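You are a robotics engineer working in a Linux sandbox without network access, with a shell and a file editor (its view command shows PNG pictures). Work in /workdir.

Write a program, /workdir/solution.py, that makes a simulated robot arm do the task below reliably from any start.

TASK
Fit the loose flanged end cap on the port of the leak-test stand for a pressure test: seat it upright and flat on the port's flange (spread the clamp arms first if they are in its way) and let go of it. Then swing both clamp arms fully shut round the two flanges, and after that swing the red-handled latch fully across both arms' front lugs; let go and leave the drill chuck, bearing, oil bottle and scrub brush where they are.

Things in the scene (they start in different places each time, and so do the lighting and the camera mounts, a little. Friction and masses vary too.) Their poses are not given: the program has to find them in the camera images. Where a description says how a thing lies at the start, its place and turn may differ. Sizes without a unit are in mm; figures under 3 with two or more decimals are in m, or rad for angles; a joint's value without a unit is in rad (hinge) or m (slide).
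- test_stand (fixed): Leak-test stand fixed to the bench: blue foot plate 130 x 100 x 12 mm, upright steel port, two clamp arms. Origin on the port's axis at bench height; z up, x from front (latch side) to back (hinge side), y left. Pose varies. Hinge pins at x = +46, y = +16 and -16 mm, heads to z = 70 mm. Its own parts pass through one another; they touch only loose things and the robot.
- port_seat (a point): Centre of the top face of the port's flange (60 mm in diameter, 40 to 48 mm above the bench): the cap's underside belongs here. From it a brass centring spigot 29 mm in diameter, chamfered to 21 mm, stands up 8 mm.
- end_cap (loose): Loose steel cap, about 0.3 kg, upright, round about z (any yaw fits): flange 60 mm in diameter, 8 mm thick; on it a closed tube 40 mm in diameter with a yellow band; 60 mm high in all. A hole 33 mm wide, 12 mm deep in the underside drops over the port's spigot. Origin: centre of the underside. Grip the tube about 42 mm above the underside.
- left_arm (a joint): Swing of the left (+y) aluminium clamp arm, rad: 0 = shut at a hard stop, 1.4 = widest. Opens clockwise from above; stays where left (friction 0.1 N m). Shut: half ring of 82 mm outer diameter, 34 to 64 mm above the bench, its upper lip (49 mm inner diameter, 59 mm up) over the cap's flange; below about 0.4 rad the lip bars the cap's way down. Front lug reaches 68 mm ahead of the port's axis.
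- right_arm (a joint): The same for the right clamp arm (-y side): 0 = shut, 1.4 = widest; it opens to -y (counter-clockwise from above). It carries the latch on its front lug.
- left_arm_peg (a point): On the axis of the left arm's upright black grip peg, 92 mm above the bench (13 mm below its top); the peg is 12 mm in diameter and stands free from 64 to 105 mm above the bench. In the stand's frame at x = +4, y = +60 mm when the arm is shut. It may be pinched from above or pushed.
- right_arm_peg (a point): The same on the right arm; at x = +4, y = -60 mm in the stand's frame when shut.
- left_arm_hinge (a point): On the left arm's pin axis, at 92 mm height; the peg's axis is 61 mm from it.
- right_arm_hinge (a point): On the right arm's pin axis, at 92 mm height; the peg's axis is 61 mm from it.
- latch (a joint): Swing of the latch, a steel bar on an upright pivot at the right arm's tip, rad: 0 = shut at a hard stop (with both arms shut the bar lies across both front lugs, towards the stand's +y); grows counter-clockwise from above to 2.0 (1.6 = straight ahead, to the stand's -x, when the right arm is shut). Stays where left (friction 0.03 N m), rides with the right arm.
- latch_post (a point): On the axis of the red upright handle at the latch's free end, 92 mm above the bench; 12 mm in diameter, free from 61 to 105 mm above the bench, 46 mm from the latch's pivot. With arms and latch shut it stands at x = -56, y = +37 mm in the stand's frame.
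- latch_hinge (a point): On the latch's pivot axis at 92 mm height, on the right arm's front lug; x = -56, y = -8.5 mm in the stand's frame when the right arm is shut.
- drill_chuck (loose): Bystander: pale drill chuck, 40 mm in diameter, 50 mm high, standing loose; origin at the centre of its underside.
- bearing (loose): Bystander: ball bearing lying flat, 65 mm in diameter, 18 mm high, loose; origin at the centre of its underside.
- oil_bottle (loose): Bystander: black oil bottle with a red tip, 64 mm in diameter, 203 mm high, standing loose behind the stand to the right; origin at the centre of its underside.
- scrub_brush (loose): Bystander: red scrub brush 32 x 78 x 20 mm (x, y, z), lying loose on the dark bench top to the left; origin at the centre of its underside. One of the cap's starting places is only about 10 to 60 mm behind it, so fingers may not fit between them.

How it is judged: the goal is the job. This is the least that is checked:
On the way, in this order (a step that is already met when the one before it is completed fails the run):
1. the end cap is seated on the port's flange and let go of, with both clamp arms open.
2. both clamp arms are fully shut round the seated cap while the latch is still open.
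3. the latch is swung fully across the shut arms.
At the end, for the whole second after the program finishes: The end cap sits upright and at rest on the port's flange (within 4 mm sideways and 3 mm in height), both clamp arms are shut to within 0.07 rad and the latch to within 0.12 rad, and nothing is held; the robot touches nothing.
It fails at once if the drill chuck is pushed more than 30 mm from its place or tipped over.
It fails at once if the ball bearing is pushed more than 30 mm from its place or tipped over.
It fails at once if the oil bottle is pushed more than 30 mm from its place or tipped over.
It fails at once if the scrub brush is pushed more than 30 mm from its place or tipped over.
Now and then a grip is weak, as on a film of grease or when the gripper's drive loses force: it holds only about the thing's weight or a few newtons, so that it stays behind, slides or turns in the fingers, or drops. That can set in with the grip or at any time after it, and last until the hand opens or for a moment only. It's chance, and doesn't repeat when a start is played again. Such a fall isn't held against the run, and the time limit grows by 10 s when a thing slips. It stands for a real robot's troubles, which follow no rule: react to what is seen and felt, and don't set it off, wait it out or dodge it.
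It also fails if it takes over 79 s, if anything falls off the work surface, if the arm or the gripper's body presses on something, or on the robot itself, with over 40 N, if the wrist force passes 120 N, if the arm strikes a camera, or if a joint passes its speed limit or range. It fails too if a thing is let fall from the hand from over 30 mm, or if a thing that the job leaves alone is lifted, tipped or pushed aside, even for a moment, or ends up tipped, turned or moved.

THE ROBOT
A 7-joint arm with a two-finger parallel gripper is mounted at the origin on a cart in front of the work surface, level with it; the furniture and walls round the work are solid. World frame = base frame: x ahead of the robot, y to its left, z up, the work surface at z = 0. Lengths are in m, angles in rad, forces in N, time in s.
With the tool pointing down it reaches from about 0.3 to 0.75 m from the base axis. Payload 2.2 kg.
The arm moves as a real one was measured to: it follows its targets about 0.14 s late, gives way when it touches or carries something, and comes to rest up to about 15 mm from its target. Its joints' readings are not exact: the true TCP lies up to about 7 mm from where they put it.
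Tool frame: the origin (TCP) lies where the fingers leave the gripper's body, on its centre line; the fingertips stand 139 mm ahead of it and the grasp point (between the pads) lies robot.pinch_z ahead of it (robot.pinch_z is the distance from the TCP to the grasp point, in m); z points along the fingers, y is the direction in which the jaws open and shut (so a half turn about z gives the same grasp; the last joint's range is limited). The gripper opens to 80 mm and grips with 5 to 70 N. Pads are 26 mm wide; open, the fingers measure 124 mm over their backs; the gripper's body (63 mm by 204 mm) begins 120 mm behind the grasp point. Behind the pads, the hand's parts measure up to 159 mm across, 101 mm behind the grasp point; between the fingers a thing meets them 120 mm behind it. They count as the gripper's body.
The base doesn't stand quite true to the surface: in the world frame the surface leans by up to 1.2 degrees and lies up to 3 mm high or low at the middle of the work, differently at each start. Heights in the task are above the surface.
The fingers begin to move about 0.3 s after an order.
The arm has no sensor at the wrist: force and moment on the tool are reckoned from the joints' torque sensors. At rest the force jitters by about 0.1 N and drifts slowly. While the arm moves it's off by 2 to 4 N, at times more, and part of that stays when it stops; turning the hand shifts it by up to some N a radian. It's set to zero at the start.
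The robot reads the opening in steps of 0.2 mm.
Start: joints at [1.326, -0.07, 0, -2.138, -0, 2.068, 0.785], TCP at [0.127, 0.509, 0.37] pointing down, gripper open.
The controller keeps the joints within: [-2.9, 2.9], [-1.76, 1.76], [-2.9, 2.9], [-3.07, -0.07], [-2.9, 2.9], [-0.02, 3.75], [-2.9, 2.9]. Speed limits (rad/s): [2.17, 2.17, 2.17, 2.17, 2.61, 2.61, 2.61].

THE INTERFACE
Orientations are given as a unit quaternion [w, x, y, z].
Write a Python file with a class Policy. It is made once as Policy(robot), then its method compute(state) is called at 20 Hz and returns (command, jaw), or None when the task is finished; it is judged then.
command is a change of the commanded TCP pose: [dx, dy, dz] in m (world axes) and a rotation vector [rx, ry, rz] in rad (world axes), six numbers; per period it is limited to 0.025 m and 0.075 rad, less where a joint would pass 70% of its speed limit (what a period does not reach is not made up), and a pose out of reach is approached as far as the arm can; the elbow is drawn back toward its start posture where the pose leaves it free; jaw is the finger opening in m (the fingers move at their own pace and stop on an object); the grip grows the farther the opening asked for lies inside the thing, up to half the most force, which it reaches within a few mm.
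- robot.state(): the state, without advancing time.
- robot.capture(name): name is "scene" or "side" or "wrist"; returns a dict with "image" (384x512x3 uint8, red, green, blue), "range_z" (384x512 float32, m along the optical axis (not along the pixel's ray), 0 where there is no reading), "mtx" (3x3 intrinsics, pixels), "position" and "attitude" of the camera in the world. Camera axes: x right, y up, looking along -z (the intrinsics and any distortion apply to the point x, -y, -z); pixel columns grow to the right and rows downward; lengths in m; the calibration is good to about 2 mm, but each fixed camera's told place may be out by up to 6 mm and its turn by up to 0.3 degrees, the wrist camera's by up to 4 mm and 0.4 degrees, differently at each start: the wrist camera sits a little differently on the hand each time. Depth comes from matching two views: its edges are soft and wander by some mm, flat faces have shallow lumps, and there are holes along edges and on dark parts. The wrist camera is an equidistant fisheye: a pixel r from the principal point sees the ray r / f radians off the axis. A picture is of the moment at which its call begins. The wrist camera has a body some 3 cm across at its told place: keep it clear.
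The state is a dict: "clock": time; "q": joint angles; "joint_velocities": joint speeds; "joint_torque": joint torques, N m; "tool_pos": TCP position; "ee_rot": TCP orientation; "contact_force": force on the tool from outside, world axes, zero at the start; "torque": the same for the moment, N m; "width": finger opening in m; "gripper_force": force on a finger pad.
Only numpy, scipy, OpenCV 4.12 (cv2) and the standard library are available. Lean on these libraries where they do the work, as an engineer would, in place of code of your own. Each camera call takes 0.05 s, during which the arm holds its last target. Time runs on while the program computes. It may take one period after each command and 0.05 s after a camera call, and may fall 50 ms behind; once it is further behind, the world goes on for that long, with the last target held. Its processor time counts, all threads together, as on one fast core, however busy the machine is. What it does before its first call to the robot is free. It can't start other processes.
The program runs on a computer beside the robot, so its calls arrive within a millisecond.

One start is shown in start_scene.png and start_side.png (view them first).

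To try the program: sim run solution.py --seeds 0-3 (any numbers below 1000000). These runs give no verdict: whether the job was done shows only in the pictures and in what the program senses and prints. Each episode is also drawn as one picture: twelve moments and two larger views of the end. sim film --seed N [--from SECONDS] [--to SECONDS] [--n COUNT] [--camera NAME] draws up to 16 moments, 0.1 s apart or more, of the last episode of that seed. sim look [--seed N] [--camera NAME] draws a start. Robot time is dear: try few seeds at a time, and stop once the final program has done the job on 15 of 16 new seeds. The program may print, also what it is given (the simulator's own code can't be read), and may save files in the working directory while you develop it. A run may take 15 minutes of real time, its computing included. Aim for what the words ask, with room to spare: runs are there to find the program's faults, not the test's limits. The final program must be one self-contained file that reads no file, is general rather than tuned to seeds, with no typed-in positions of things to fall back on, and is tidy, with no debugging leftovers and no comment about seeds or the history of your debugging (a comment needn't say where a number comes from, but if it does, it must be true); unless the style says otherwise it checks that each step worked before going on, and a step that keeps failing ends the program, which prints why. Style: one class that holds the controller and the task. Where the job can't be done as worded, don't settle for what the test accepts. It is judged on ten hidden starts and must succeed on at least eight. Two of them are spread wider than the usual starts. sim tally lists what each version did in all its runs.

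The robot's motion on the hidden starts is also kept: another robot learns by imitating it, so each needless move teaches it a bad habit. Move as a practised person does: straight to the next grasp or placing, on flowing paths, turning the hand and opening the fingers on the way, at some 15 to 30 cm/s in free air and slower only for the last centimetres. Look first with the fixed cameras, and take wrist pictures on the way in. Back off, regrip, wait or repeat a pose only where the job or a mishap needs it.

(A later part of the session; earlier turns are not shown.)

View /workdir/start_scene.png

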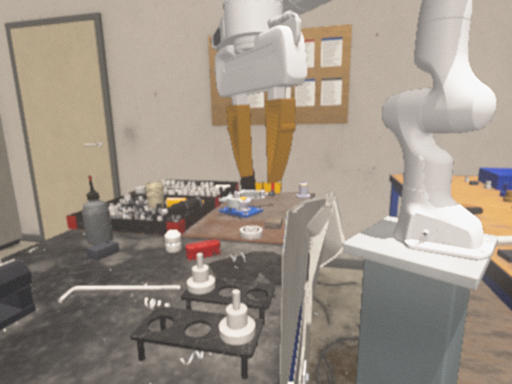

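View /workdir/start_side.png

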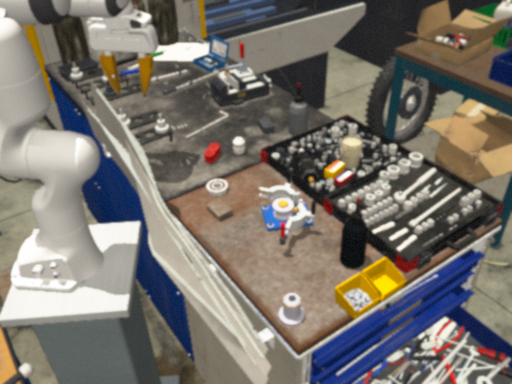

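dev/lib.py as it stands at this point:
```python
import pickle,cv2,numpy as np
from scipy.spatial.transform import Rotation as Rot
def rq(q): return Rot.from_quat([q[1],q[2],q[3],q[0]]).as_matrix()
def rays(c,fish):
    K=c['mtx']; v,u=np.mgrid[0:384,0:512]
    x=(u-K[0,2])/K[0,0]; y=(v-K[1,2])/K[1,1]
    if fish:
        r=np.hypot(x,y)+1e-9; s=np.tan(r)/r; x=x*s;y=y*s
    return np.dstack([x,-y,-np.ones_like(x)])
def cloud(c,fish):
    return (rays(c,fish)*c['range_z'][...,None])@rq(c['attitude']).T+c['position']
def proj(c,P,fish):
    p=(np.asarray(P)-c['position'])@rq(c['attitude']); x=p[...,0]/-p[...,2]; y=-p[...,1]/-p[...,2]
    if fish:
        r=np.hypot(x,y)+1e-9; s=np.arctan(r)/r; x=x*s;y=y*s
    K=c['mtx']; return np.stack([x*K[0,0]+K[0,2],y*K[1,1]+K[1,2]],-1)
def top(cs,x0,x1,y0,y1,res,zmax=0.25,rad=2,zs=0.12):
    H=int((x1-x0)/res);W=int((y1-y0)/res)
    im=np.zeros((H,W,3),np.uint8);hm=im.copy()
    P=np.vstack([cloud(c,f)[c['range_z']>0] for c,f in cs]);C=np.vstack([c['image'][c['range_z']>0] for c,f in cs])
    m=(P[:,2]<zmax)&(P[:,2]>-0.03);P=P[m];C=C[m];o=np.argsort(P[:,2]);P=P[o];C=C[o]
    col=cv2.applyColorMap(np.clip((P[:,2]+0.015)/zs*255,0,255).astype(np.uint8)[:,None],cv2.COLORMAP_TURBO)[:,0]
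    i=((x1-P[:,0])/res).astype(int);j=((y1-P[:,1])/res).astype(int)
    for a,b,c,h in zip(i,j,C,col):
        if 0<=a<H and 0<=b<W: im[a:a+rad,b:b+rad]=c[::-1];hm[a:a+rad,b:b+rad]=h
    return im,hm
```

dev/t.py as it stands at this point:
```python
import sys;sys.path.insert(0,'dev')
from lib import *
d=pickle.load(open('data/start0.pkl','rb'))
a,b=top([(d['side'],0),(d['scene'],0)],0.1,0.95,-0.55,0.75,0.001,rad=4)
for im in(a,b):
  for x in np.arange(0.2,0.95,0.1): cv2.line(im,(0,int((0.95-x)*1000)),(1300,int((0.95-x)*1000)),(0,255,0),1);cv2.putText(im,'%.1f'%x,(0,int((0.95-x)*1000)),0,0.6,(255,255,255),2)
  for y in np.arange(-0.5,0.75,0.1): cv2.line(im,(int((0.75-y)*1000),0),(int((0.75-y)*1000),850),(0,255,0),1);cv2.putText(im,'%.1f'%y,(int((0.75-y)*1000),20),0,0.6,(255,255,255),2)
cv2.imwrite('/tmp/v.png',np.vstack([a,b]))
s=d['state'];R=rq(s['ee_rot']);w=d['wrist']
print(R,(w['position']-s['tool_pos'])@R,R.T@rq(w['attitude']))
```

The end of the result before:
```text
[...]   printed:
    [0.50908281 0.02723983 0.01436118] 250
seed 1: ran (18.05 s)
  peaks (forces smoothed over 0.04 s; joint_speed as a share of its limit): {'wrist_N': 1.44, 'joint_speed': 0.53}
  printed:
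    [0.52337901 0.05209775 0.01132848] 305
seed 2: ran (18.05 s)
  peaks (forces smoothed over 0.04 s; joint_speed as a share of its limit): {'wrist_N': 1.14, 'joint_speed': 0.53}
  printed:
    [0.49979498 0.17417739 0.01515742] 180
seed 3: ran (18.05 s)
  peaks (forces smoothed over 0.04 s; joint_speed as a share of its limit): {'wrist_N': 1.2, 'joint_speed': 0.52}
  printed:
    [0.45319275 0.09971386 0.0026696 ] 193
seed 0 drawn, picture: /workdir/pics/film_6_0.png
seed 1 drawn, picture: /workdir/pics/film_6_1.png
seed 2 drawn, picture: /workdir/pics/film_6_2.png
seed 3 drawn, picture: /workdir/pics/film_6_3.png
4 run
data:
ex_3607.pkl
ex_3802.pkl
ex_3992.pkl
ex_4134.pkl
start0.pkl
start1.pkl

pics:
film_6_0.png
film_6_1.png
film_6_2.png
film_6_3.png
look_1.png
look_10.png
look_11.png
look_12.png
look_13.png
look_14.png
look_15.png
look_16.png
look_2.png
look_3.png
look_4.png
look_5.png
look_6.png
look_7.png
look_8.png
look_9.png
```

```bash
cd /workdir; cat > dev/t.py <<'E'
import sys;sys.path.insert(0,'dev')
from lib import *
d=pickle.load(open('data/ex_3802.pkl','rb'))
ims=[c['image'][:,:,::-1] for c in d['pics'][:6]]
zs=[]
for c in d['pics'][:6]:
    P=cloud(c,1);z=cv2.applyColorMap(np.clip((P[...,2]+0.015)/0.13*255,0,255).astype(np.uint8),cv2.COLORMAP_TURBO);z[c['range_z']==0]=0;zs.append(z)
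cv2.imwrite('/tmp/v.png',np.vstack([np.hstack(ims[:3]),np.hstack(zs[:3]),np.hstack(ims[3:]),np.hstack(zs[3:])]))
np.set_printoptions(precision=4,suppress=True,linewidth=200)
for st,p,y,j in d['log'][::3]:
    R=rq(st['ee_rot']);Rd=np.array([[np.cos(y),np.sin(y),0],[np.sin(y),-np.cos(y),0],[0,0,-1]])
    print('%.2f'%st['clock'],p,((st['tool_pos']-p)*1000).round(1),Rot.from_matrix(R@Rd.T).as_rotvec().round(3),st['contact_force'].round(1),j,round(st['width'],4))
E
python3 dev/t.py
```

View /tmp/v.png

```text
0.00 [0.128  0.5093 0.3703] [-0.   0.1 -0. ] [-0.  0.  0.] [0. 0. 0.] 0.08 0.0805
0.30 [0.1307 0.5061 0.3706] [-2.8  3.3 -0.3] [-0.     0.     0.007] [-0.4 -0.4  0.1] 0.08 0.0805
0.45 [0.1413 0.4939 0.3715] [-11.5  14.9  -1.4] [-0.    0.    0.03] [-1.4 -0.6 -0.1] 0.08 0.0805
0.60 [0.1622 0.4698 0.3734] [-23.8  34.7  -5.6] [-0.005  0.003  0.064] [-1.9  1.2 -1.8] 0.08 0.08
0.75 [0.1934 0.4338 0.3762] [-34.9  55.5 -10.4] [-0.01   0.008  0.096] [-1.4  3.3 -1.8] 0.08 0.08
0.90 [0.233  0.3881 0.3797] [-41.9  71.2 -11.7] [-0.011  0.012  0.119] [-0.5  3.  -2. ] 0.08 0.08
1.05 [0.278  0.3362 0.3838] [-44.8  78.4 -10.4] [-0.011  0.01   0.13 ] [ 0.3  1.5 -2.2] 0.08 0.08
1.20 [0.3243 0.2827 0.3879] [-44.9  77.4  -8.5] [-0.01   0.009  0.131] [ 2.5  1.5 -1.7] 0.08 0.08
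1.35 [0.3679 0.2324 0.3918] [-42.6  69.7  -7.3] [-0.004  0.008  0.125] [ 2.  -1.7 -1. ] 0.08 0.08
1.50 [0.4051 0.1896 0.3952] [-38.3  57.1  -7.5] [0.004 0.007 0.108] [ 3.5  0.8 -0.8] 0.08 0.08
1.65 [0.4329 0.1574 0.3977] [-34.8  40.6  -8.6] [0.013 0.006 0.082] [ 6.7 -0.7 -3.4] 0.08 0.08
1.80 [0.4503 0.1374 0.3992] [-28.7  23.8  -4.8] [ 0.024 -0.002  0.052] [ 4.9 -4.  -1. ] 0.08 0.08
1.95 [0.4578 0.1287 0.3999] [-18.8   9.5  -1.9] [ 0.021 -0.01   0.022] [ 5.6 -1.4 -1.4] 0.08 0.08
2.10 [0.4591 0.1272 0.4   ] [-9.1  0.4 -1.9] [ 0.011 -0.012  0.001] [ 3.4 -2.7 -2.5] 0.08 0.08
2.25 [0.4591 0.1272 0.4   ] [-4.7 -1.8 -3.2] [ 0.001 -0.012 -0.005] [ 2.8 -1.7 -1.9] 0.08 0.08
2.40 [0.4591 0.1272 0.4   ] [-4.2 -0.5 -3.7] [-0.004 -0.012 -0.006] [ 2.7 -1.9 -2.4] 0.08 0.08
2.55 [0.4591 0.1272 0.4   ] [-4.5  0.2 -3.4] [-0.005 -0.013 -0.006] [ 3.3 -2.7 -2.4] 0.08 0.08
2.70 [0.4591 0.1272 0.4   ] [-4.6 -0.1 -3. ] [-0.005 -0.013 -0.006] [ 3.8 -2.7 -2.6] 0.08 0.08
2.85 [0.4591 0.1272 0.4   ] [-4.6 -0.4 -2.8] [-0.005 -0.013 -0.006] [ 3.7 -2.9 -2.6] 0.08 0.08
3.05 [0.4596 0.1246 0.3989] [-5.2  2.2 -1.8] [-0.006 -0.013 -0.003] [ 4.7 -2.5 -2.7] 0.08 0.08
3.20 [0.4623 0.1109 0.3935] [-7.4 14.2  3.2] [-0.008 -0.012  0.008] [ 4.4 -2.3 -2. ] 0.08 0.08
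3.35 [0.4672 0.0866 0.3837] [-9.4 28.8 10.7] [-0.011 -0.007  0.023] [ 3.7 -2.  -0.1] 0.08 0.08
3.50 [0.4727 0.059  0.3727] [-9.  35.8 16. ] [-0.015 -0.002  0.03 ] [3.1 0.  0.5] 0.08 0.08
3.65 [0.477  0.0376 0.3641] [-6.5 29.4 14.1] [-0.015  0.     0.024] [ 4.7 -2.5 -1.6] 0.08 0.08
3.80 [0.4789 0.0281 0.3603] [-3.7 13.6  7.5] [-0.016  0.003  0.01 ] [ 4.8 -4.7 -0.4] 0.08 0.08
3.95 [0.4791 0.0272 0.36  ] [-1.6  1.   1.9] [-0.016  0.005 -0.003] [ 3.7 -3.4 -0.5] 0.08 0.08
4.10 [0.4791 0.0272 0.36  ] [-0.9 -1.5  0.7] [-0.015  0.006 -0.007] [ 3.8 -1.8 -0.2] 0.08 0.08
4.25 [0.4791 0.0272 0.36  ] [-1.1  0.3  1.1] [-0.015  0.005 -0.006] [ 5.5 -2.6 -0.3] 0.08 0.08
4.40 [0.4791 0.0272 0.36  ] [-1.2  1.3  1.6] [-0.015  0.005 -0.005] [ 4.6 -3.5 -2. ] 0.08 0.08
4.55 [0.4791 0.0272 0.36  ] [-1.2  1.1  1.9] [-0.015  0.004 -0.006] [ 4.9 -3.5 -1.5] 0.08 0.08
4.70 [0.4791 0.0272 0.3599] [-1.2  0.8  2. ] [-0.015  0.004 -0.006] [ 4.5 -3.3 -1.6] 0.08 0.08
4.90 [0.4779 0.0272 0.3554] [-0.1  0.8  6.4] [-0.015  0.005 -0.006] [ 4.6 -3.4 -1.7] 0.08 0.08
5.05 [0.4744 0.0272 0.3412] [ 3.1  1.  18. ] [-0.014  0.003 -0.006] [ 5.  -3.9  0.1] 0.08 0.08
5.20 [0.4691 0.0272 0.32  ] [ 6.4  1.1 28.5] [-0.014  0.001 -0.005] [ 3.9 -5.1  1.7] 0.08 0.08
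5.35 [0.4638 0.0272 0.2988] [ 7.5  1.3 29.9] [-0.014  0.001 -0.005] [ 5.1 -3.2  0.7] 0.08 0.08
5.50 [0.4602 0.0272 0.2846] [ 5.5  1.4 21.1] [-0.014  0.003 -0.005] [ 5.7 -4.3 -1.2] 0.08 0.08
5.65 [0.4591 0.0272 0.2801] [2.  1.4 7.7] [-0.015  0.007 -0.004] [ 4.3 -4.2 -0.8] 0.08 0.08
5.80 [0.4591 0.0272 0.28  ] [-0.2  1.3  0.1] [-0.016  0.009 -0.004] [ 5.4 -3.7 -0.9] 0.08 0.08
5.95 [0.4591 0.0272 0.28  ] [-0.2  1.3 -0.3] [-0.015  0.008 -0.005] [ 6.1 -4.  -0.6] 0.08 0.08
6.10 [0.4591 0.0272 0.28  ] [-0.1  1.2 -0.2] [-0.015  0.008 -0.005] [ 5.8 -3.3 -0.8] 0.08 0.08
6.25 [0.4591 0.0272 0.28  ] [-0.1  1.2 -0.1] [-0.015  0.008 -0.005] [ 5.9 -3.5 -1. ] 0.08 0.08
6.40 [0.4591 0.0272 0.28  ] [-0.1  1.2 -0. ] [-0.015  0.007 -0.005] [ 6.  -3.6 -1. ] 0.08 0.08
6.60 [0.4595 0.0272 0.28  ] [-0.6  1.2  0.1] [-0.015  0.007 -0.005] [ 5.9 -3.5 -0.8] 0.08 0.08
6.75 [0.4643 0.0272 0.28  ] [-5.3  1.2  0.1] [-0.015  0.007 -0.005] [ 5.8 -3.1 -0.8] 0.08 0.08
6.90 [0.475  0.0272 0.28  ] [-15.4   1.2   0.3] [-0.013  0.004 -0.005] [ 4.6 -3.  -0.5] 0.08 0.08
7.05 [0.4887 0.0272 0.28  ] [-25.    0.9   1. ] [-0.012  0.    -0.005] [ 2.7 -4.2 -1.8] 0.08 0.08
7.20 [0.5009 0.0272 0.28  ] [-26.2   0.7   2.2] [-0.011 -0.005 -0.005] [ 4.5 -1.7 -1.2] 0.08 0.08
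7.35 [0.5078 0.0272 0.28  ] [-19.5   0.7   1.8] [-0.012 -0.009 -0.005] [ 4.4 -5.3 -1.2] 0.08 0.08
7.50 [0.5091 0.0272 0.28  ] [-10.3   0.7  -0.3] [-0.013 -0.01  -0.005] [ 6.2 -4.2 -0.6] 0.08 0.08
7.65 [0.5091 0.0272 0.28  ] [-5.5  0.8 -2.1] [-0.015 -0.008 -0.005] [ 6.5 -3.1 -1.1] 0.08 0.08
7.80 [0.5091 0.0272 0.28  ] [-4.5  0.9 -2.5] [-0.015 -0.008 -0.005] [ 6.3 -2.4 -1.4] 0.08 0.08
7.95 [0.5091 0.0272 0.28  ] [-4.4  1.  -2.4] [-0.015 -0.008 -0.005] [ 6.5 -2.5 -1.4] 0.08 0.08
8.10 [0.5091 0.0272 0.28  ] [-4.4  0.9 -2.4] [-0.015 -0.008 -0.005] [ 6.7 -2.3 -1.2] 0.08 0.08
8.25 [0.5091 0.0272 0.28  ] [-4.4  0.9 -2.4] [-0.015 -0.008 -0.005] [ 6.5 -2.6 -1.1] 0.08 0.08
8.45 [0.5091 0.0274 0.28  ] [-4.4  0.7 -2.4] [-0.015 -0.008 -0.011] [ 6.5 -2.4 -1. ] 0 0.08
8.60 [0.5091 0.0286 0.28  ] [-4.4 -0.3 -2.4] [-0.015 -0.008 -0.041] [ 6.5 -3.1 -1.5] 0 0.08
8.75 [0.5091 0.0312 0.28  ] [-4.5 -2.1 -2.4] [-0.015 -0.009 -0.094] [ 5.9 -2.9 -1.5] 0 0.0738
8.90 [0.5091 0.0354 0.28  ] [-4.5 -4.2 -2.3] [-0.014 -0.01  -0.156] [ 4.4 -4.  -1.3] 0 0.0593
9.05 [0.5091 0.041  0.28  ] [-4.7 -6.2 -2.2] [-0.013 -0.01  -0.214] [ 2.2 -5.  -2.1] 0 0.0444
9.20 [0.5091 0.0476 0.28  ] [-4.8 -8.  -1.9] [-0.012 -0.011 -0.259] [ 3.4 -3.7  0.4] 0 0.0294
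9.35 [0.5091 0.0546 0.28  ] [-5.  -9.4 -1.6] [-0.011 -0.012 -0.284] [ 4.3 -1.2 -1.8] 0 0.0144
9.50 [0.5091 0.0614 0.28  ] [ -5.1 -10.2  -1.3] [-0.011 -0.012 -0.284] [ 1.5 -0.7 -2.7] 0 0.0015
9.65 [0.5091 0.0674 0.28  ] [ -5.1 -10.3  -1.2] [-0.011 -0.012 -0.26 ] [-2.7 -2.8 -0.3] 0 0.0005
9.80 [0.5091 0.0721 0.28  ] [-5.  -9.6 -1.3] [-0.011 -0.012 -0.216] [-2.7 -1.3 -0.1] 0 0.0005
9.95 [0.5091 0.0752 0.28  ] [-4.8 -8.4 -1.4] [-0.011 -0.012 -0.158] [-4.8 -2.4  0.6] 0 0.0005
10.10 [0.5091 0.0768 0.28  ] [-4.7 -6.7 -1.5] [-0.012 -0.012 -0.096] [-5.3  0.3  1.1] 0 0.0005
10.25 [0.5091 0.0772 0.28  ] [-4.6 -5.1 -1.5] [-0.012 -0.011 -0.044] [-5.4 -1.7 -1. ] 0 0.0005
10.40 [0.5091 0.0772 0.28  ] [-4.6 -4.3 -1.5] [-0.012 -0.011 -0.019] [-5.8 -1.8 -0.5] 0 0.0005
10.55 [0.5091 0.0772 0.28  ] [-4.6 -4.2 -1.5] [-0.012 -0.011 -0.012] [-6.  -1.3 -0.6] 0 0.0005
10.70 [0.5091 0.0772 0.28  ] [-4.6 -4.2 -1.5] [-0.012 -0.011 -0.011] [-5.7 -1.5 -0.5] 0 0.0005
10.85 [0.5091 0.0772 0.28  ] [-4.6 -4.2 -1.5] [-0.012 -0.011 -0.01 ] [-6.  -1.4 -0.3] 0 0.0005
11.00 [0.5091 0.0772 0.28  ] [-4.6 -4.2 -1.5] [-0.012 -0.011 -0.01 ] [-5.8 -1.4 -0.5] 0 0.0005
11.20 [0.5091 0.0765 0.28  ] [-4.6 -3.4 -1.5] [-0.012 -0.011 -0.01 ] [-5.9 -1.5 -0.5] 0 0.0005
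11.35 [0.5091 0.0679 0.28  ] [-4.6  5.1 -1.5] [-0.012 -0.011 -0.009] [-6.4 -1.3 -0.7] 0 0.0005
11.50 [0.5091 0.0487 0.28  ] [-4.3 21.9 -1.6] [-0.012 -0.01  -0.006] [-6.7  0.9 -1.2] 0 0.0005
11.65 [0.5091 0.0239 0.28  ] [-2.9 33.5 -1.7] [-0.013 -0.009 -0.003] [-6.6  1.9 -0.1] 0 0.0005
11.80 [0.5091 0.0019 0.28  ] [-0.8 31.3 -1.7] [-0.013 -0.007 -0.004] [-4.5  1.9 -1.7] 0 0.0005
11.95 [ 0.5091 -0.0104  0.28  ] [ 0.1 17.9 -1.8] [-0.013 -0.006 -0.006] [-4.1  0.5 -1.3] 0 0.0005
12.10 [ 0.5091 -0.0128  0.28  ] [ 0.1  4.1 -1.8] [-0.013 -0.006 -0.007] [-6.4 -0.3 -0.9] 0 0.0005
12.25 [ 0.5091 -0.0128  0.28  ] [ 0.   0.1 -1.8] [-0.013 -0.006 -0.007] [-6.2  1.1 -1.5] 0 0.0005
12.40 [ 0.5091 -0.0128  0.28  ] [-0.   0.2 -1.8] [-0.013 -0.006 -0.007] [-6.6  1.5 -1.5] 0 0.0005
12.55 [ 0.5091 -0.0128  0.28  ] [ 0.   0.5 -1.8] [-0.013 -0.006 -0.007] [-5.9  1.3 -1.4] 0 0.0005
12.70 [ 0.5091 -0.0128  0.28  ] [ 0.   1.1 -1.8] [-0.013 -0.006 -0.005] [-5.8  1.2 -1.6] 0 0.0005
12.85 [ 0.5091 -0.0128  0.28  ] [ 0.   1.5 -1.8] [-0.013 -0.006 -0.005] [-5.5  1.2 -1.3] 0 0.0005
13.05 [ 0.5091 -0.0136  0.28  ] [ 0.   2.3 -1.8] [-0.013 -0.006 -0.005] [-5.3  0.8 -1.2] 0.04 0.0005
13.20 [ 0.5091 -0.0162  0.28  ] [ 0.   4.4 -1.8] [-0.013 -0.006 -0.005] [-5.4  1.  -0.9] 0.04 0.0005
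13.35 [ 0.5091 -0.0177  0.28  ] [-0.   3.9 -1.8] [-0.014 -0.006 -0.006] [-7.   0.3 -0.8] 0.04 0.0067
13.50 [ 0.5091 -0.0178  0.28  ] [-0.1  1.7 -1.8] [-0.014 -0.006 -0.006] [-8.2  1.6 -0.6] 0.04 0.0212
13.65 [ 0.5091 -0.0178  0.28  ] [-0.1  1.  -1.8] [-0.014 -0.006 -0.007] [-7.9  1.3 -0.9] 0.04 0.0361
13.80 [ 0.5091 -0.0178  0.28  ] [-0.1  1.4 -1.8] [-0.014 -0.006 -0.006] [-7.3  1.2 -0.8] 0.04 0.0399
13.95 [ 0.5091 -0.0178  0.28  ] [-0.1  1.6 -1.8] [-0.014 -0.006 -0.005] [-7.9  1.4 -0.6] 0.04 0.0399
14.10 [ 0.5091 -0.0178  0.28  ] [-0.1  1.6 -1.8] [-0.014 -0.006 -0.006] [-8.   1.4 -0.4] 0.04 0.0401
14.25 [ 0.5094 -0.0178  0.28  ] [-0.4  1.5 -1.8] [-0.014 -0.006 -0.006] [-8.   1.4 -0.4] 0.04 0.0401
14.40 [ 0.5116 -0.0178  0.28  ] [-2.6  1.5 -1.8] [-0.014 -0.006 -0.006] [-7.8  1.3 -0.6] 0.04 0.0401
14.55 [ 0.5138 -0.0178  0.28  ] [-4.8  1.6 -1.8] [-0.014 -0.006 -0.006] [-8.1  1.2 -0.5] 0.04 0.0401
14.70 [ 0.5141 -0.0178  0.28  ] [-5.1  1.6 -1.8] [-0.014 -0.006 -0.005] [-7.9  1.1 -0.6] 0.04 0.0401
14.85 [ 0.5141 -0.0178  0.28  ] [-5.1  1.7 -1.8] [-0.014 -0.006 -0.005] [-7.9  1.  -0.7] 0.04 0.0401
15.00 [ 0.5141 -0.0178  0.28  ] [-5.1  1.7 -1.7] [-0.014 -0.006 -0.005] [-7.9  1.  -0.8] 0.04 0.0401
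15.15 [ 0.5141 -0.0178  0.28  ] [-5.1  1.7 -1.7] [-0.014 -0.006 -0.005] [-8.1  1.  -0.7] 0.04 0.0401
15.30 [ 0.5141 -0.0178  0.28  ] [-5.1  1.7 -1.7] [-0.014 -0.006 -0.005] [-7.8  1.  -0.7] 0.04 0.0401
15.45 [ 0.5141 -0.0178  0.28  ] [-5.1  1.7 -1.8] [-0.014 -0.006 -0.005] [-7.9  1.  -0.7] 0.04 0.0401
15.60 [ 0.5141 -0.0178  0.2816] [-5.   1.7 -3.3] [-0.014 -0.006 -0.005] [-7.9  0.7 -0.7] 0.04 0.0401
15.75 [ 0.5141 -0.0178  0.2842] [-4.6  1.6 -5.4] [-0.014 -0.007 -0.005] [-6.9  1.1 -1.1] 0.04 0.0401
15.90 [ 0.5141 -0.0178  0.285 ] [-3.9  1.6 -4.8] [-0.014 -0.006 -0.005] [-8.1  1.5 -1.6] 0.04 0.0401
16.05 [ 0.5141 -0.0178  0.285 ] [-3.2  1.6 -3.7] [-0.014 -0.006 -0.005] [-8.   1.8 -1.7] 0.04 0.0401
16.20 [ 0.5141 -0.0178  0.285 ] [-3.1  1.6 -3.5] [-0.014 -0.006 -0.005] [-7.9  1.8 -1.9] 0.04 0.0401
16.35 [ 0.5141 -0.0178  0.285 ] [-3.1  1.6 -3.6] [-0.014 -0.006 -0.005] [-8.1  1.9 -1.5] 0.04 0.0401
16.50 [ 0.5141 -0.0178  0.285 ] [-3.1  1.6 -3.6] [-0.014 -0.006 -0.005] [-8.1  1.9 -1.7] 0.04 0.0401
16.65 [ 0.5141 -0.0178  0.285 ] [-3.1  1.6 -3.5] [-0.014 -0.006 -0.005] [-8.1  2.  -1.6] 0.04 0.0401
```

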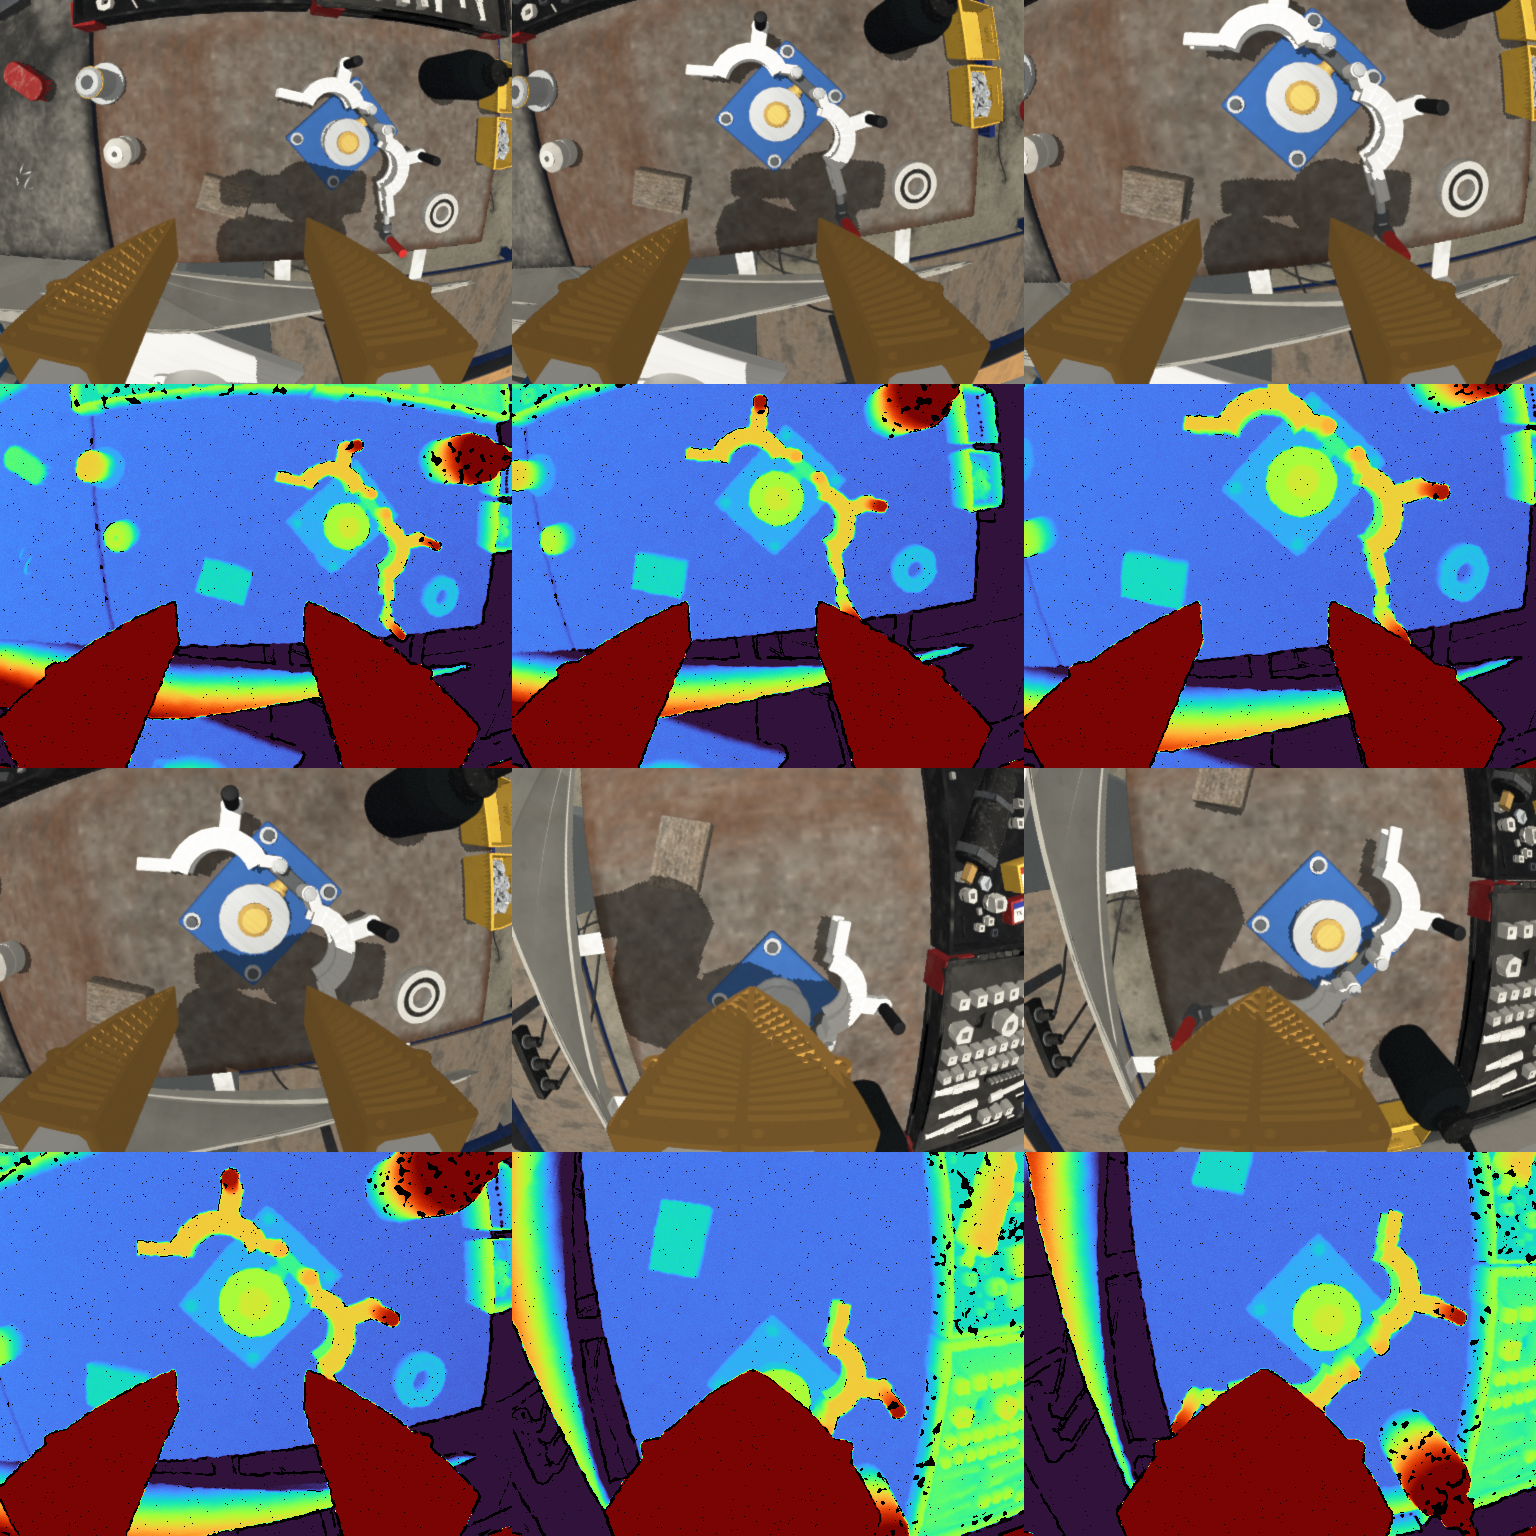

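```bash
cd /workdir; cat > dev/t.py <<'E'
import sys,glob;sys.path.insert(0,'dev')
from lib import *
rows=[]
for f in sorted(glob.glob('data/ex_*')):
    d=pickle.load(open(f,'rb'))
    rows.append(np.hstack([d['pics'][i]['image'][:,:,::-1] for i in (0,1,3)]))
cv2.imwrite('/tmp/v.png',np.vstack(rows))
d=pickle.load(open('data/ex_3802.pkl','rb'))
cv2.imwrite('/tmp/v2.png',cv2.resize(d['pics'][2]['image'][0:280,140:460,::-1],None,fx=4,fy=4,interpolation=cv2.INTER_CUBIC))
E
python3 dev/t.py
```

View /tmp/v.png

View /tmp/v2.png

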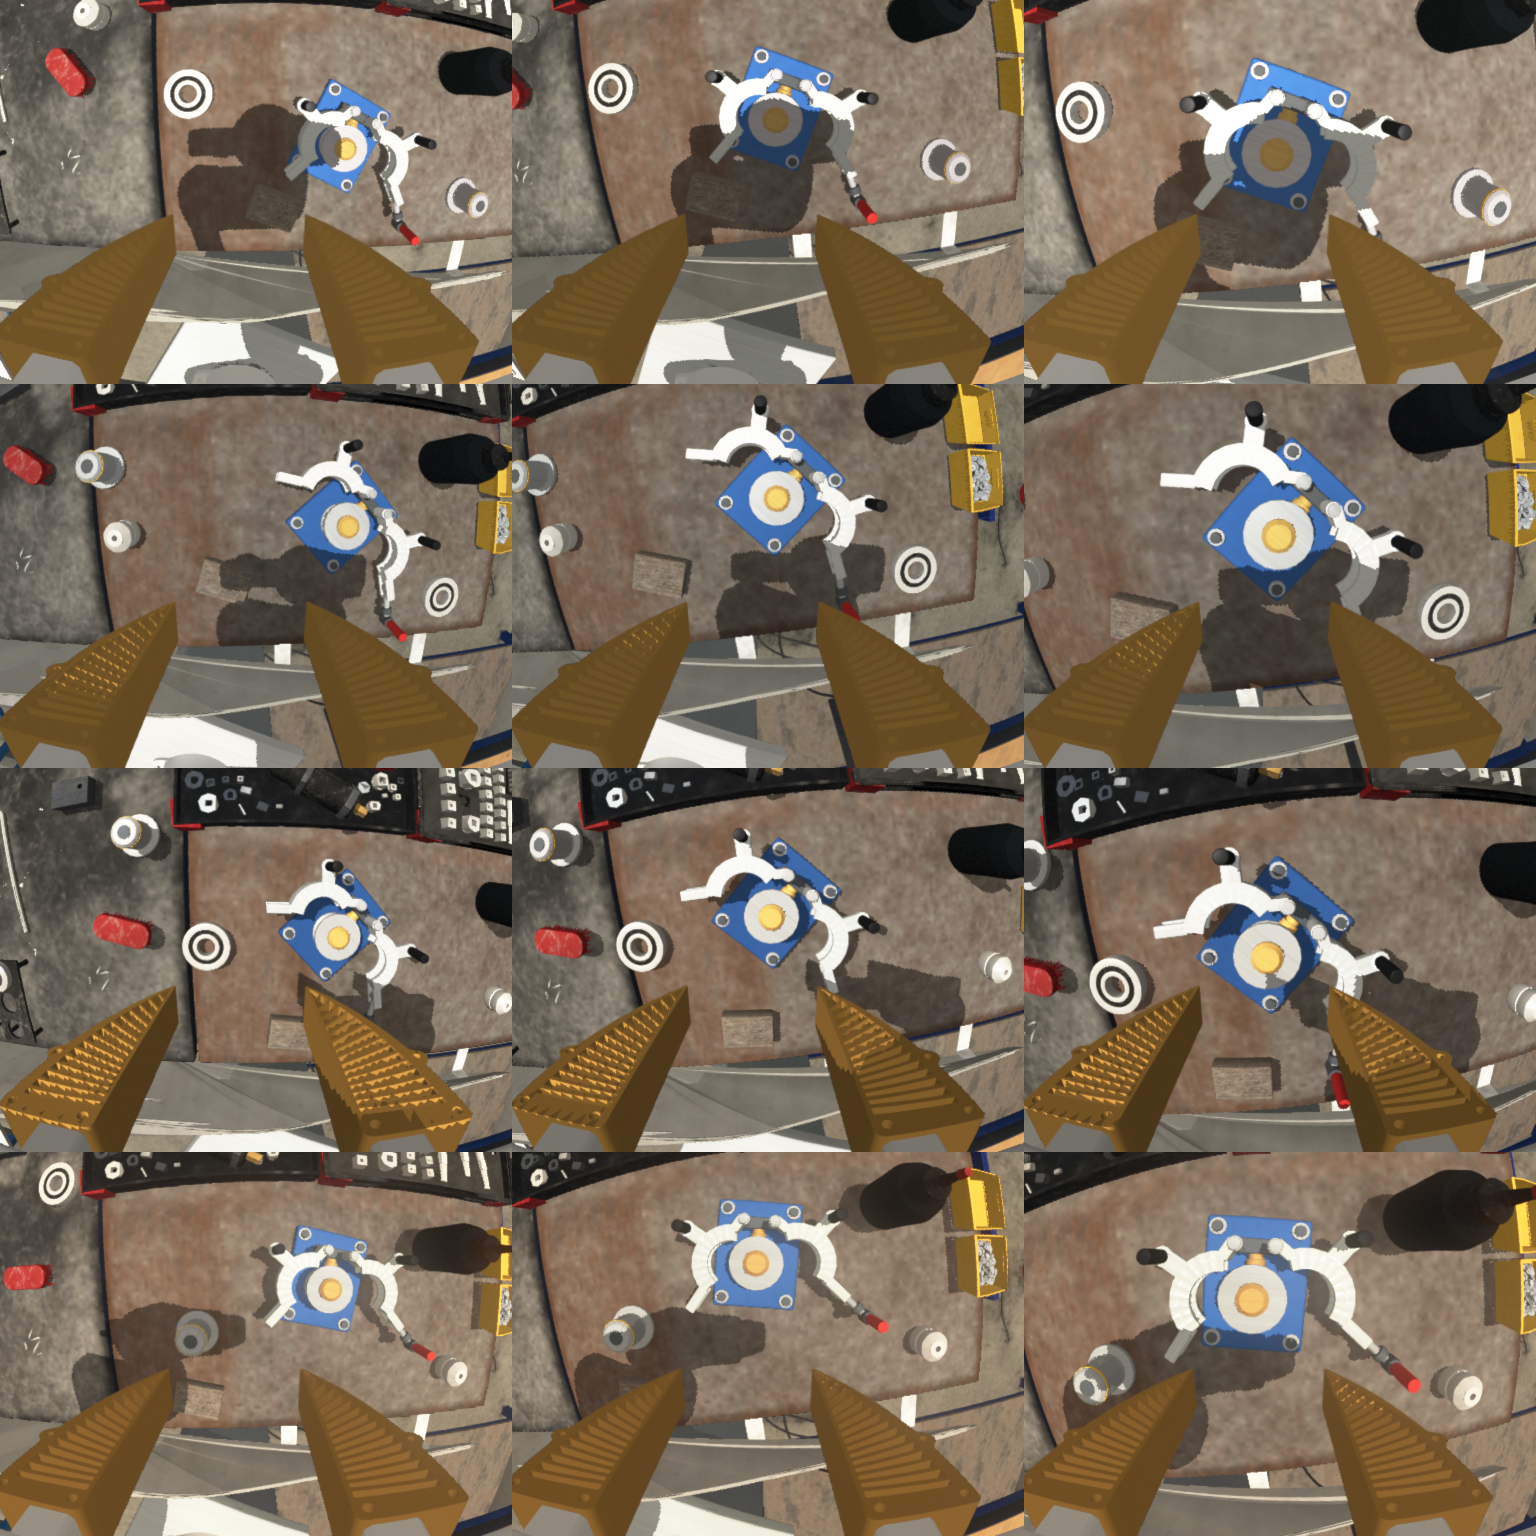

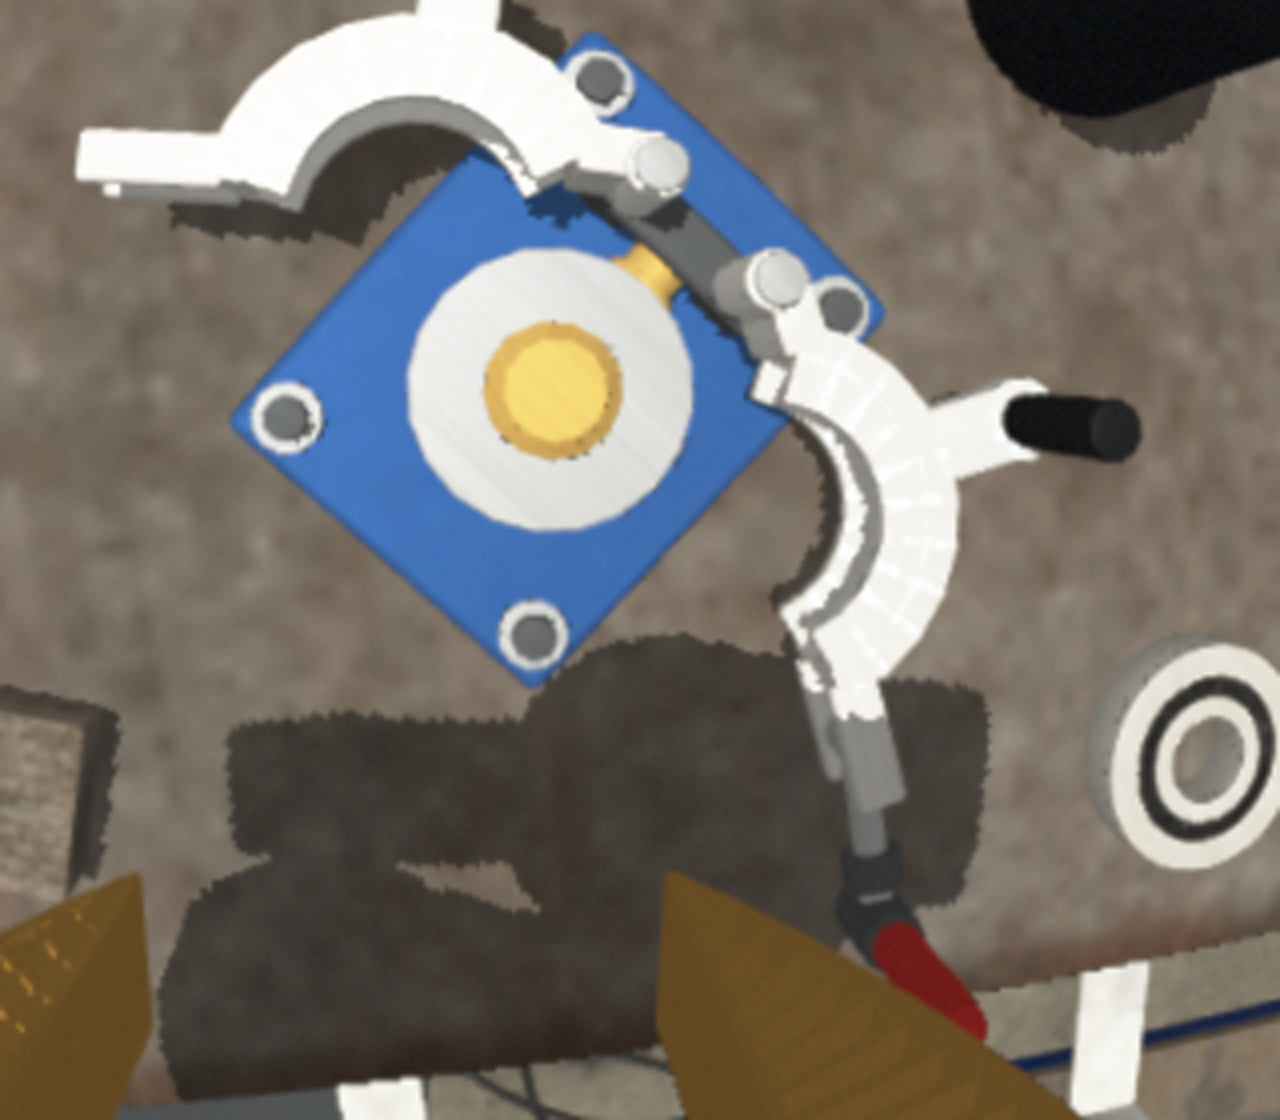

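```bash
cd /workdir; cat > dev/t.py <<'E'
import sys,glob;sys.path.insert(0,'dev')
from lib import *
np.set_printoptions(precision=4,suppress=True,linewidth=200)
def plane(P,o,r=0.2):
    Q=P.reshape(-1,3);Q=Q[(np.hypot(*(Q[:,:2]-o).T)<r)&(abs(Q[:,2])<0.02)]
    A=np.c_[Q[:,:2]-o,np.ones(len(Q))];m=np.ones(len(Q),bool)
    for t in(0.008,0.004,0.002,0.002):
        k=np.linalg.lstsq(A[m],Q[m,2],rcond=None)[0];m=abs(A@k-Q[:,2])<t
    return k,np.std((A@k-Q[:,2])[m])
for f in sorted(glob.glob('data/ex_*')):
    d=pickle.load(open(f,'rb'));print(f)
    for i,c in enumerate([d['side']]+d['pics']):
        P=cloud(c,i>0);h=cv2.cvtColor(c['image'],cv2.COLOR_RGB2HSV)
        m=(h[...,0]>12)&(h[...,0]<32)&(h[...,1]>100)&(abs(P[...,2]-0.055)<0.015)&(np.hypot(P[...,0]-.52,P[...,1]-.1)<.12)&(c['range_z']>0)
        if m.sum()<10: continue
        o=np.median(P[m],0); m&=np.hypot(*(P[...,:2]-o[:2]).transpose(2,0,1))<0.02;o=P[m].mean(0)
        k,s=plane(P,o[:2]);r=np.hypot(*(P[...,:2]-o[:2]).transpose(2,0,1))
        print(i,o,m.sum(),k,round(s,4),'flange h',np.median(P[(r>.018)&(r<.026),2])-k[2],np.median(P[(r<.008),2])-k[2], np.median(h[m],0))
# fingers
d=pickle.load(open('data/ex_3802.pkl','rb'))
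out=[]
for i in (1,4,6):
    c=d['pics'][i];s=c['state'];P=cloud(c,1)[c['range_z']>0];Q=(P-s['tool_pos'])@rq(s['ee_rot']);Q=Q[(Q[:,2]<0.145)]*1000
    print('width',s['width'])
    for z in range(140,60,-6):
        q=Q[(abs(Q[:,2]-z)<1.5)&(abs(Q[:,0])<30)]
        if len(q)>5:
            a=q[q[:,1]>0,1];b=q[q[:,1]<0,1]
            if len(a) and len(b): print(z,'x',np.percentile(q[:,0],[2,50,98]).round(1),'y+',np.percentile(a,[1,99]).round(1),'y-',np.percentile(b,[1,99]).round(1))
E
python3 dev/t.py
```

```text
data/ex_3607.pkl
0 [0.4838 0.1038 0.0438] 47 [ 0.0264  0.0039 -0.0089] 0.0011 flange h 0.04370824030490172 0.05309169896529519 [ 22. 168. 242.]
1 [0.4839 0.1035 0.0561] 368 [0.0237 0.0005 0.0014] 0.0008 flange h 0.04788544724209318 0.05598775737020074 [ 21. 134. 235.]
2 [0.4838 0.1019 0.0557] 512 [ 0.0222 -0.0003  0.0005] 0.0008 flange h 0.047894086202513425 0.05589666659864642 [ 19. 144. 116.]
3 [0.4834 0.1032 0.0552] 861 [0.0213 0.0009 0.0003] 0.0007 flange h 0.32496427638464365 0.05583074334982866 [ 19. 143. 204.]
4 [0.4842 0.1033 0.0551] 857 [0.0209 0.0013 0.0003] 0.0007 flange h 0.047952936530421694 0.0558821581294736 [ 19. 143. 131.]
5 [0.5098 0.1166 0.053 ] 16 [ 0.0233 -0.0029  0.0013] 0.0007 flange h 0.04857058134949606 0.04815486897354572 [ 20.  128.5 231. ]
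6 [0.4809 0.1027 0.0549] 856 [ 0.0223 -0.0036 -0.0001] 0.0007 flange h 0.22566795824728675 0.05613816348536854 [ 20.  140.  217.5]
7 [0.4808 0.1026 0.0551] 846 [ 0.0222 -0.0038 -0.0002] 0.0007 flange h 0.23530646711665604 0.05612696150645198 [ 21.  131.5 239. ]
data/ex_3802.pkl
0 [0.5398 0.0309 0.0557] 48 [-0.0003  0.0191  0.0007] 0.0011 flange h 0.04501066928274261 0.05520456108873201 [ 25. 160. 252.]
1 [0.5457 0.0307 0.0586] 377 [0.0015 0.0075 0.0034] 0.0008 flange h 0.04801903800354131 0.05639906519714687 [ 21. 139. 233.]
2 [0.5451 0.0297 0.0581] 514 [0.     0.0074 0.0029] 0.0008 flange h 0.4036243251245406 0.05615793311752233 [ 22. 135. 241.]
3 [0.5451 0.0308 0.0581] 894 [-0.0004  0.0086  0.0029] 0.0007 flange h 0.32142995941754837 0.05622159354649891 [ 23. 135. 243.]
4 [0.5458 0.0309 0.0583] 876 [-0.0005  0.0091  0.003 ] 0.0007 flange h 0.04815087476793712 0.056319259175468296 [ 22. 136. 240.]
6 [0.546  0.0302 0.0577] 830 [-0.0013  0.001   0.0026] 0.0007 flange h 0.22875454066539497 0.05633651001654889 [ 23. 135. 242.]
7 [0.546  0.0301 0.0576] 825 [-0.0013  0.0008  0.0025] 0.0007 flange h 0.23420189737310004 0.05621924926502959 [ 22. 135. 241.]
data/ex_3992.pkl
0 [0.5021 0.1743 0.059 ] 41 [0.0029 0.0254 0.0033] 0.0011 flange h 0.046843075512904314 0.05760629843457157 [ 26. 157. 254.]
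1 [0.5037 0.172  0.0556] 374 [0.0117 0.0055 0.0009] 0.0008 flange h 0.0480898911946832 0.055902517062960476 [ 23. 135. 251.]
2 [0.5034 0.1713 0.0551] 521 [ 0.0102  0.0043 -0.0001] 0.0008 flange h 0.04814066567504947 0.05629215172362032 [ 23. 135. 251.]
3 [0.5028 0.1728 0.0553] 871 [ 0.0097  0.0055 -0.    ] 0.0007 flange h 0.04815465740948988 0.05618271214941043 [ 23. 138. 249.]
4 [0.5032 0.1729 0.0545] 819 [ 0.0095  0.006  -0.0002] 0.0007 flange h 0.0479823085232972 0.05599771941170138 [ 23. 139. 249.]
6 [0.5049 0.1725 0.0547] 900 [ 0.0117  0.0098 -0.0004] 0.0007 flange h 0.22858084227315165 0.056310910888316586 [ 23. 135. 251.]
7 [0.5049 0.1723 0.0548] 884 [ 0.0116  0.0098 -0.0004] 0.0007 flange h 0.04817441282550818 0.05640755695070065 [ 24. 134. 252.]
data/ex_4134.pkl
0 [0.5563 0.0693 0.0523] 60 [-0.0068  0.0065  0.0007] 0.0011 flange h 0.037566013006940895 0.05306802900881446 [ 19.5 171.  240.5]
1 [0.5545 0.0771 0.0584] 383 [-0.0131 -0.0078  0.0038] 0.0008 flange h 0.04784191165153273 0.05576825395522336 [ 20. 128. 247.]
2 [0.5544 0.0756 0.0574] 508 [-0.0148 -0.0082  0.0028] 0.0008 flange h 0.04772513379856665 0.05572497624423808 [ 19. 132. 242.]
3 [0.5541 0.0771 0.057 ] 881 [-0.0151 -0.0071  0.0023] 0.0007 flange h 0.04783345299662683 0.3217399887293556 [ 19. 131. 244.]
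4 [0.5549 0.077  0.0571] 868 [-0.0155 -0.0067  0.0023] 0.0007 flange h 0.04779229433461989 0.05589220272660674 [ 19. 136. 243.]
5 [0.5541 0.0792 0.0574] 408 [-0.0124 -0.0091  0.0027] 0.0007 flange h 0.046559770924895036 0.055322226206256084 [ 19. 132. 243.]
6 [0.5523 0.0722 0.0568] 841 [-0.0134 -0.0096  0.002 ] 0.0007 flange h 0.04784298633992624 0.05565694406274969 [ 16. 127. 166.]
7 [0.5523 0.072  0.0567] 846 [-0.0134 -0.0096  0.002 ] 0.0007 flange h 0.04779719101758611 0.05574663971733298 [ 16. 128. 162.]
width 0.079993
140 x [-13.9   6.    9.7] y+ [42.1 77.4] y- [-55.1 -40.8]
134 x [-19.1   2.6  11. ] y+ [39.9 74.4] y- [-70.4 -39.5]
128 x [-19.1   6.9  11.3] y+ [39.9 63. ] y- [-79.2 -39. ]
122 x [-12.3   7.9  11.4] y+ [40.1 68.7] y- [-60.4 -38.8]
116 x [-11.    8.2  11.6] y+ [40.1 60.2] y- [-69.6 -38.7]
110 x [-12.9   7.7  11.6] y+ [40.  69.2] y- [-80.1 -38.6]
104 x [-12.8   7.7  11.8] y+ [40.1 65.9] y- [-76.  -38.8]
98 x [-13.6   8.9  11.4] y+ [40.1 67.9] y- [-71.3 -38.8]
92 x [-11.2   8.9  11.8] y+ [40.1 73.1] y- [-70.1 -38.6]
86 x [-12.9   9.2  11.8] y+ [40.1 72.6] y- [-72.  -38.7]
80 x [-12.6   9.6  11.8] y+ [40.2 73. ] y- [-72.6 -38.5]
74 x [-12.3   9.8  11.8] y+ [40.  79.2] y- [-68.6 -38.7]
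68 x [-11.7  10.   11.8] y+ [40.2 82. ] y- [-85.3 -38.6]
62 x [-12.7  10.1  12. ] y+ [40.4 83.5] y- [-79.8 -38.5]
width 0.0005009999999999999
140 x [-3.3  2.2  9.4] y+ [ 4.  20.7] y- [-10.5  -2.6]
134 x [ 3.5 10.1 11.1] y+ [ 0.1 10.6] y- [-32.5  -0.5]
128 x [ 6.5 10.1 11.4] y+ [ 0.4 19.7] y- [-13.7  -0.2]
122 x [-5.3  9.7 11.5] y+ [ 0.1 42. ] y- [-33.7  -0.5]
116 x [ 6.8 10.  11.5] y+ [ 0.3 25. ] y- [-19.4  -0.2]
110 x [ 6.7 10.1 11.6] y+ [ 0.  28.8] y- [-40.1  -0.5]
104 x [-1.5 10.  11.7] y+ [ 0.3 42.2] y- [-37.   -0.2]
98 x [ 5.5 10.1 11.8] y+ [ 0.1 41.2] y- [-22.2  -0.4]
92 x [ 5.2 10.3 11.8] y+ [ 0.5 35.5] y- [-29.7  -0.6]
86 x [ 7.2 10.5 11.7] y+ [ 0.2 32.8] y- [-42.2  -0.3]
80 x [ 8.3 10.7 11.8] y+ [ 0.4 42. ] y- [-30.2  -0.5]
74 x [ 8.3 10.7 11.8] y+ [ 0.5 35.9] y- [-45.3  -0.3]
68 x [ 4.9 10.8 11.9] y+ [ 0.3 42.6] y- [-45.2  -0.2]
62 x [ 9.  10.8 12. ] y+ [ 0.3 35.1] y- [-38.2  -0.3]
width 0.04008
140 x [-20.2   5.3   9.9] y+ [20.7 32.2] y- [-37.5 -20.2]
134 x [-20.2   5.7  11.2] y+ [20.4 36.3] y- [-36.  -19.4]
128 x [-21.8   8.   11.3] y+ [20.  67.1] y- [-32.2 -19. ]
122 x [-13.7   9.2  11.3] y+ [20.1 54.9] y- [-65.9 -19.2]
116 x [-15.    8.9  11.7] y+ [20.2 58.3] y- [-47.6 -19.3]
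110 x [-12.4   9.5  11.4] y+ [20.2 40.4] y- [-43.9 -19.2]
104 x [-14.3   9.3  11.5] y+ [20.3 45.9] y- [-44.1 -19.1]
98 x [-12.5   9.5  11.7] y+ [20.1 52. ] y- [-48.7 -19. ]
92 x [-10.7   9.8  11.7] y+ [19.9 49.2] y- [-72.4 -18.9]
86 x [-10.6  10.2  12. ] y+ [19.9 49.7] y- [-45.5 -18.8]
80 x [-13.3  10.2  11.7] y+ [20.  56.8] y- [-76.4 -18.7]
74 x [-11.2  10.3  11.8] y+ [20.2 59.3] y- [-66.9 -18.7]
68 x [-9.2 10.3 11.8] y+ [20.4 57.3] y- [-61.9 -18.7]
62 x [-10.   10.6  11.9] y+ [20.3 64.1] y- [-58.7 -18.6]
```

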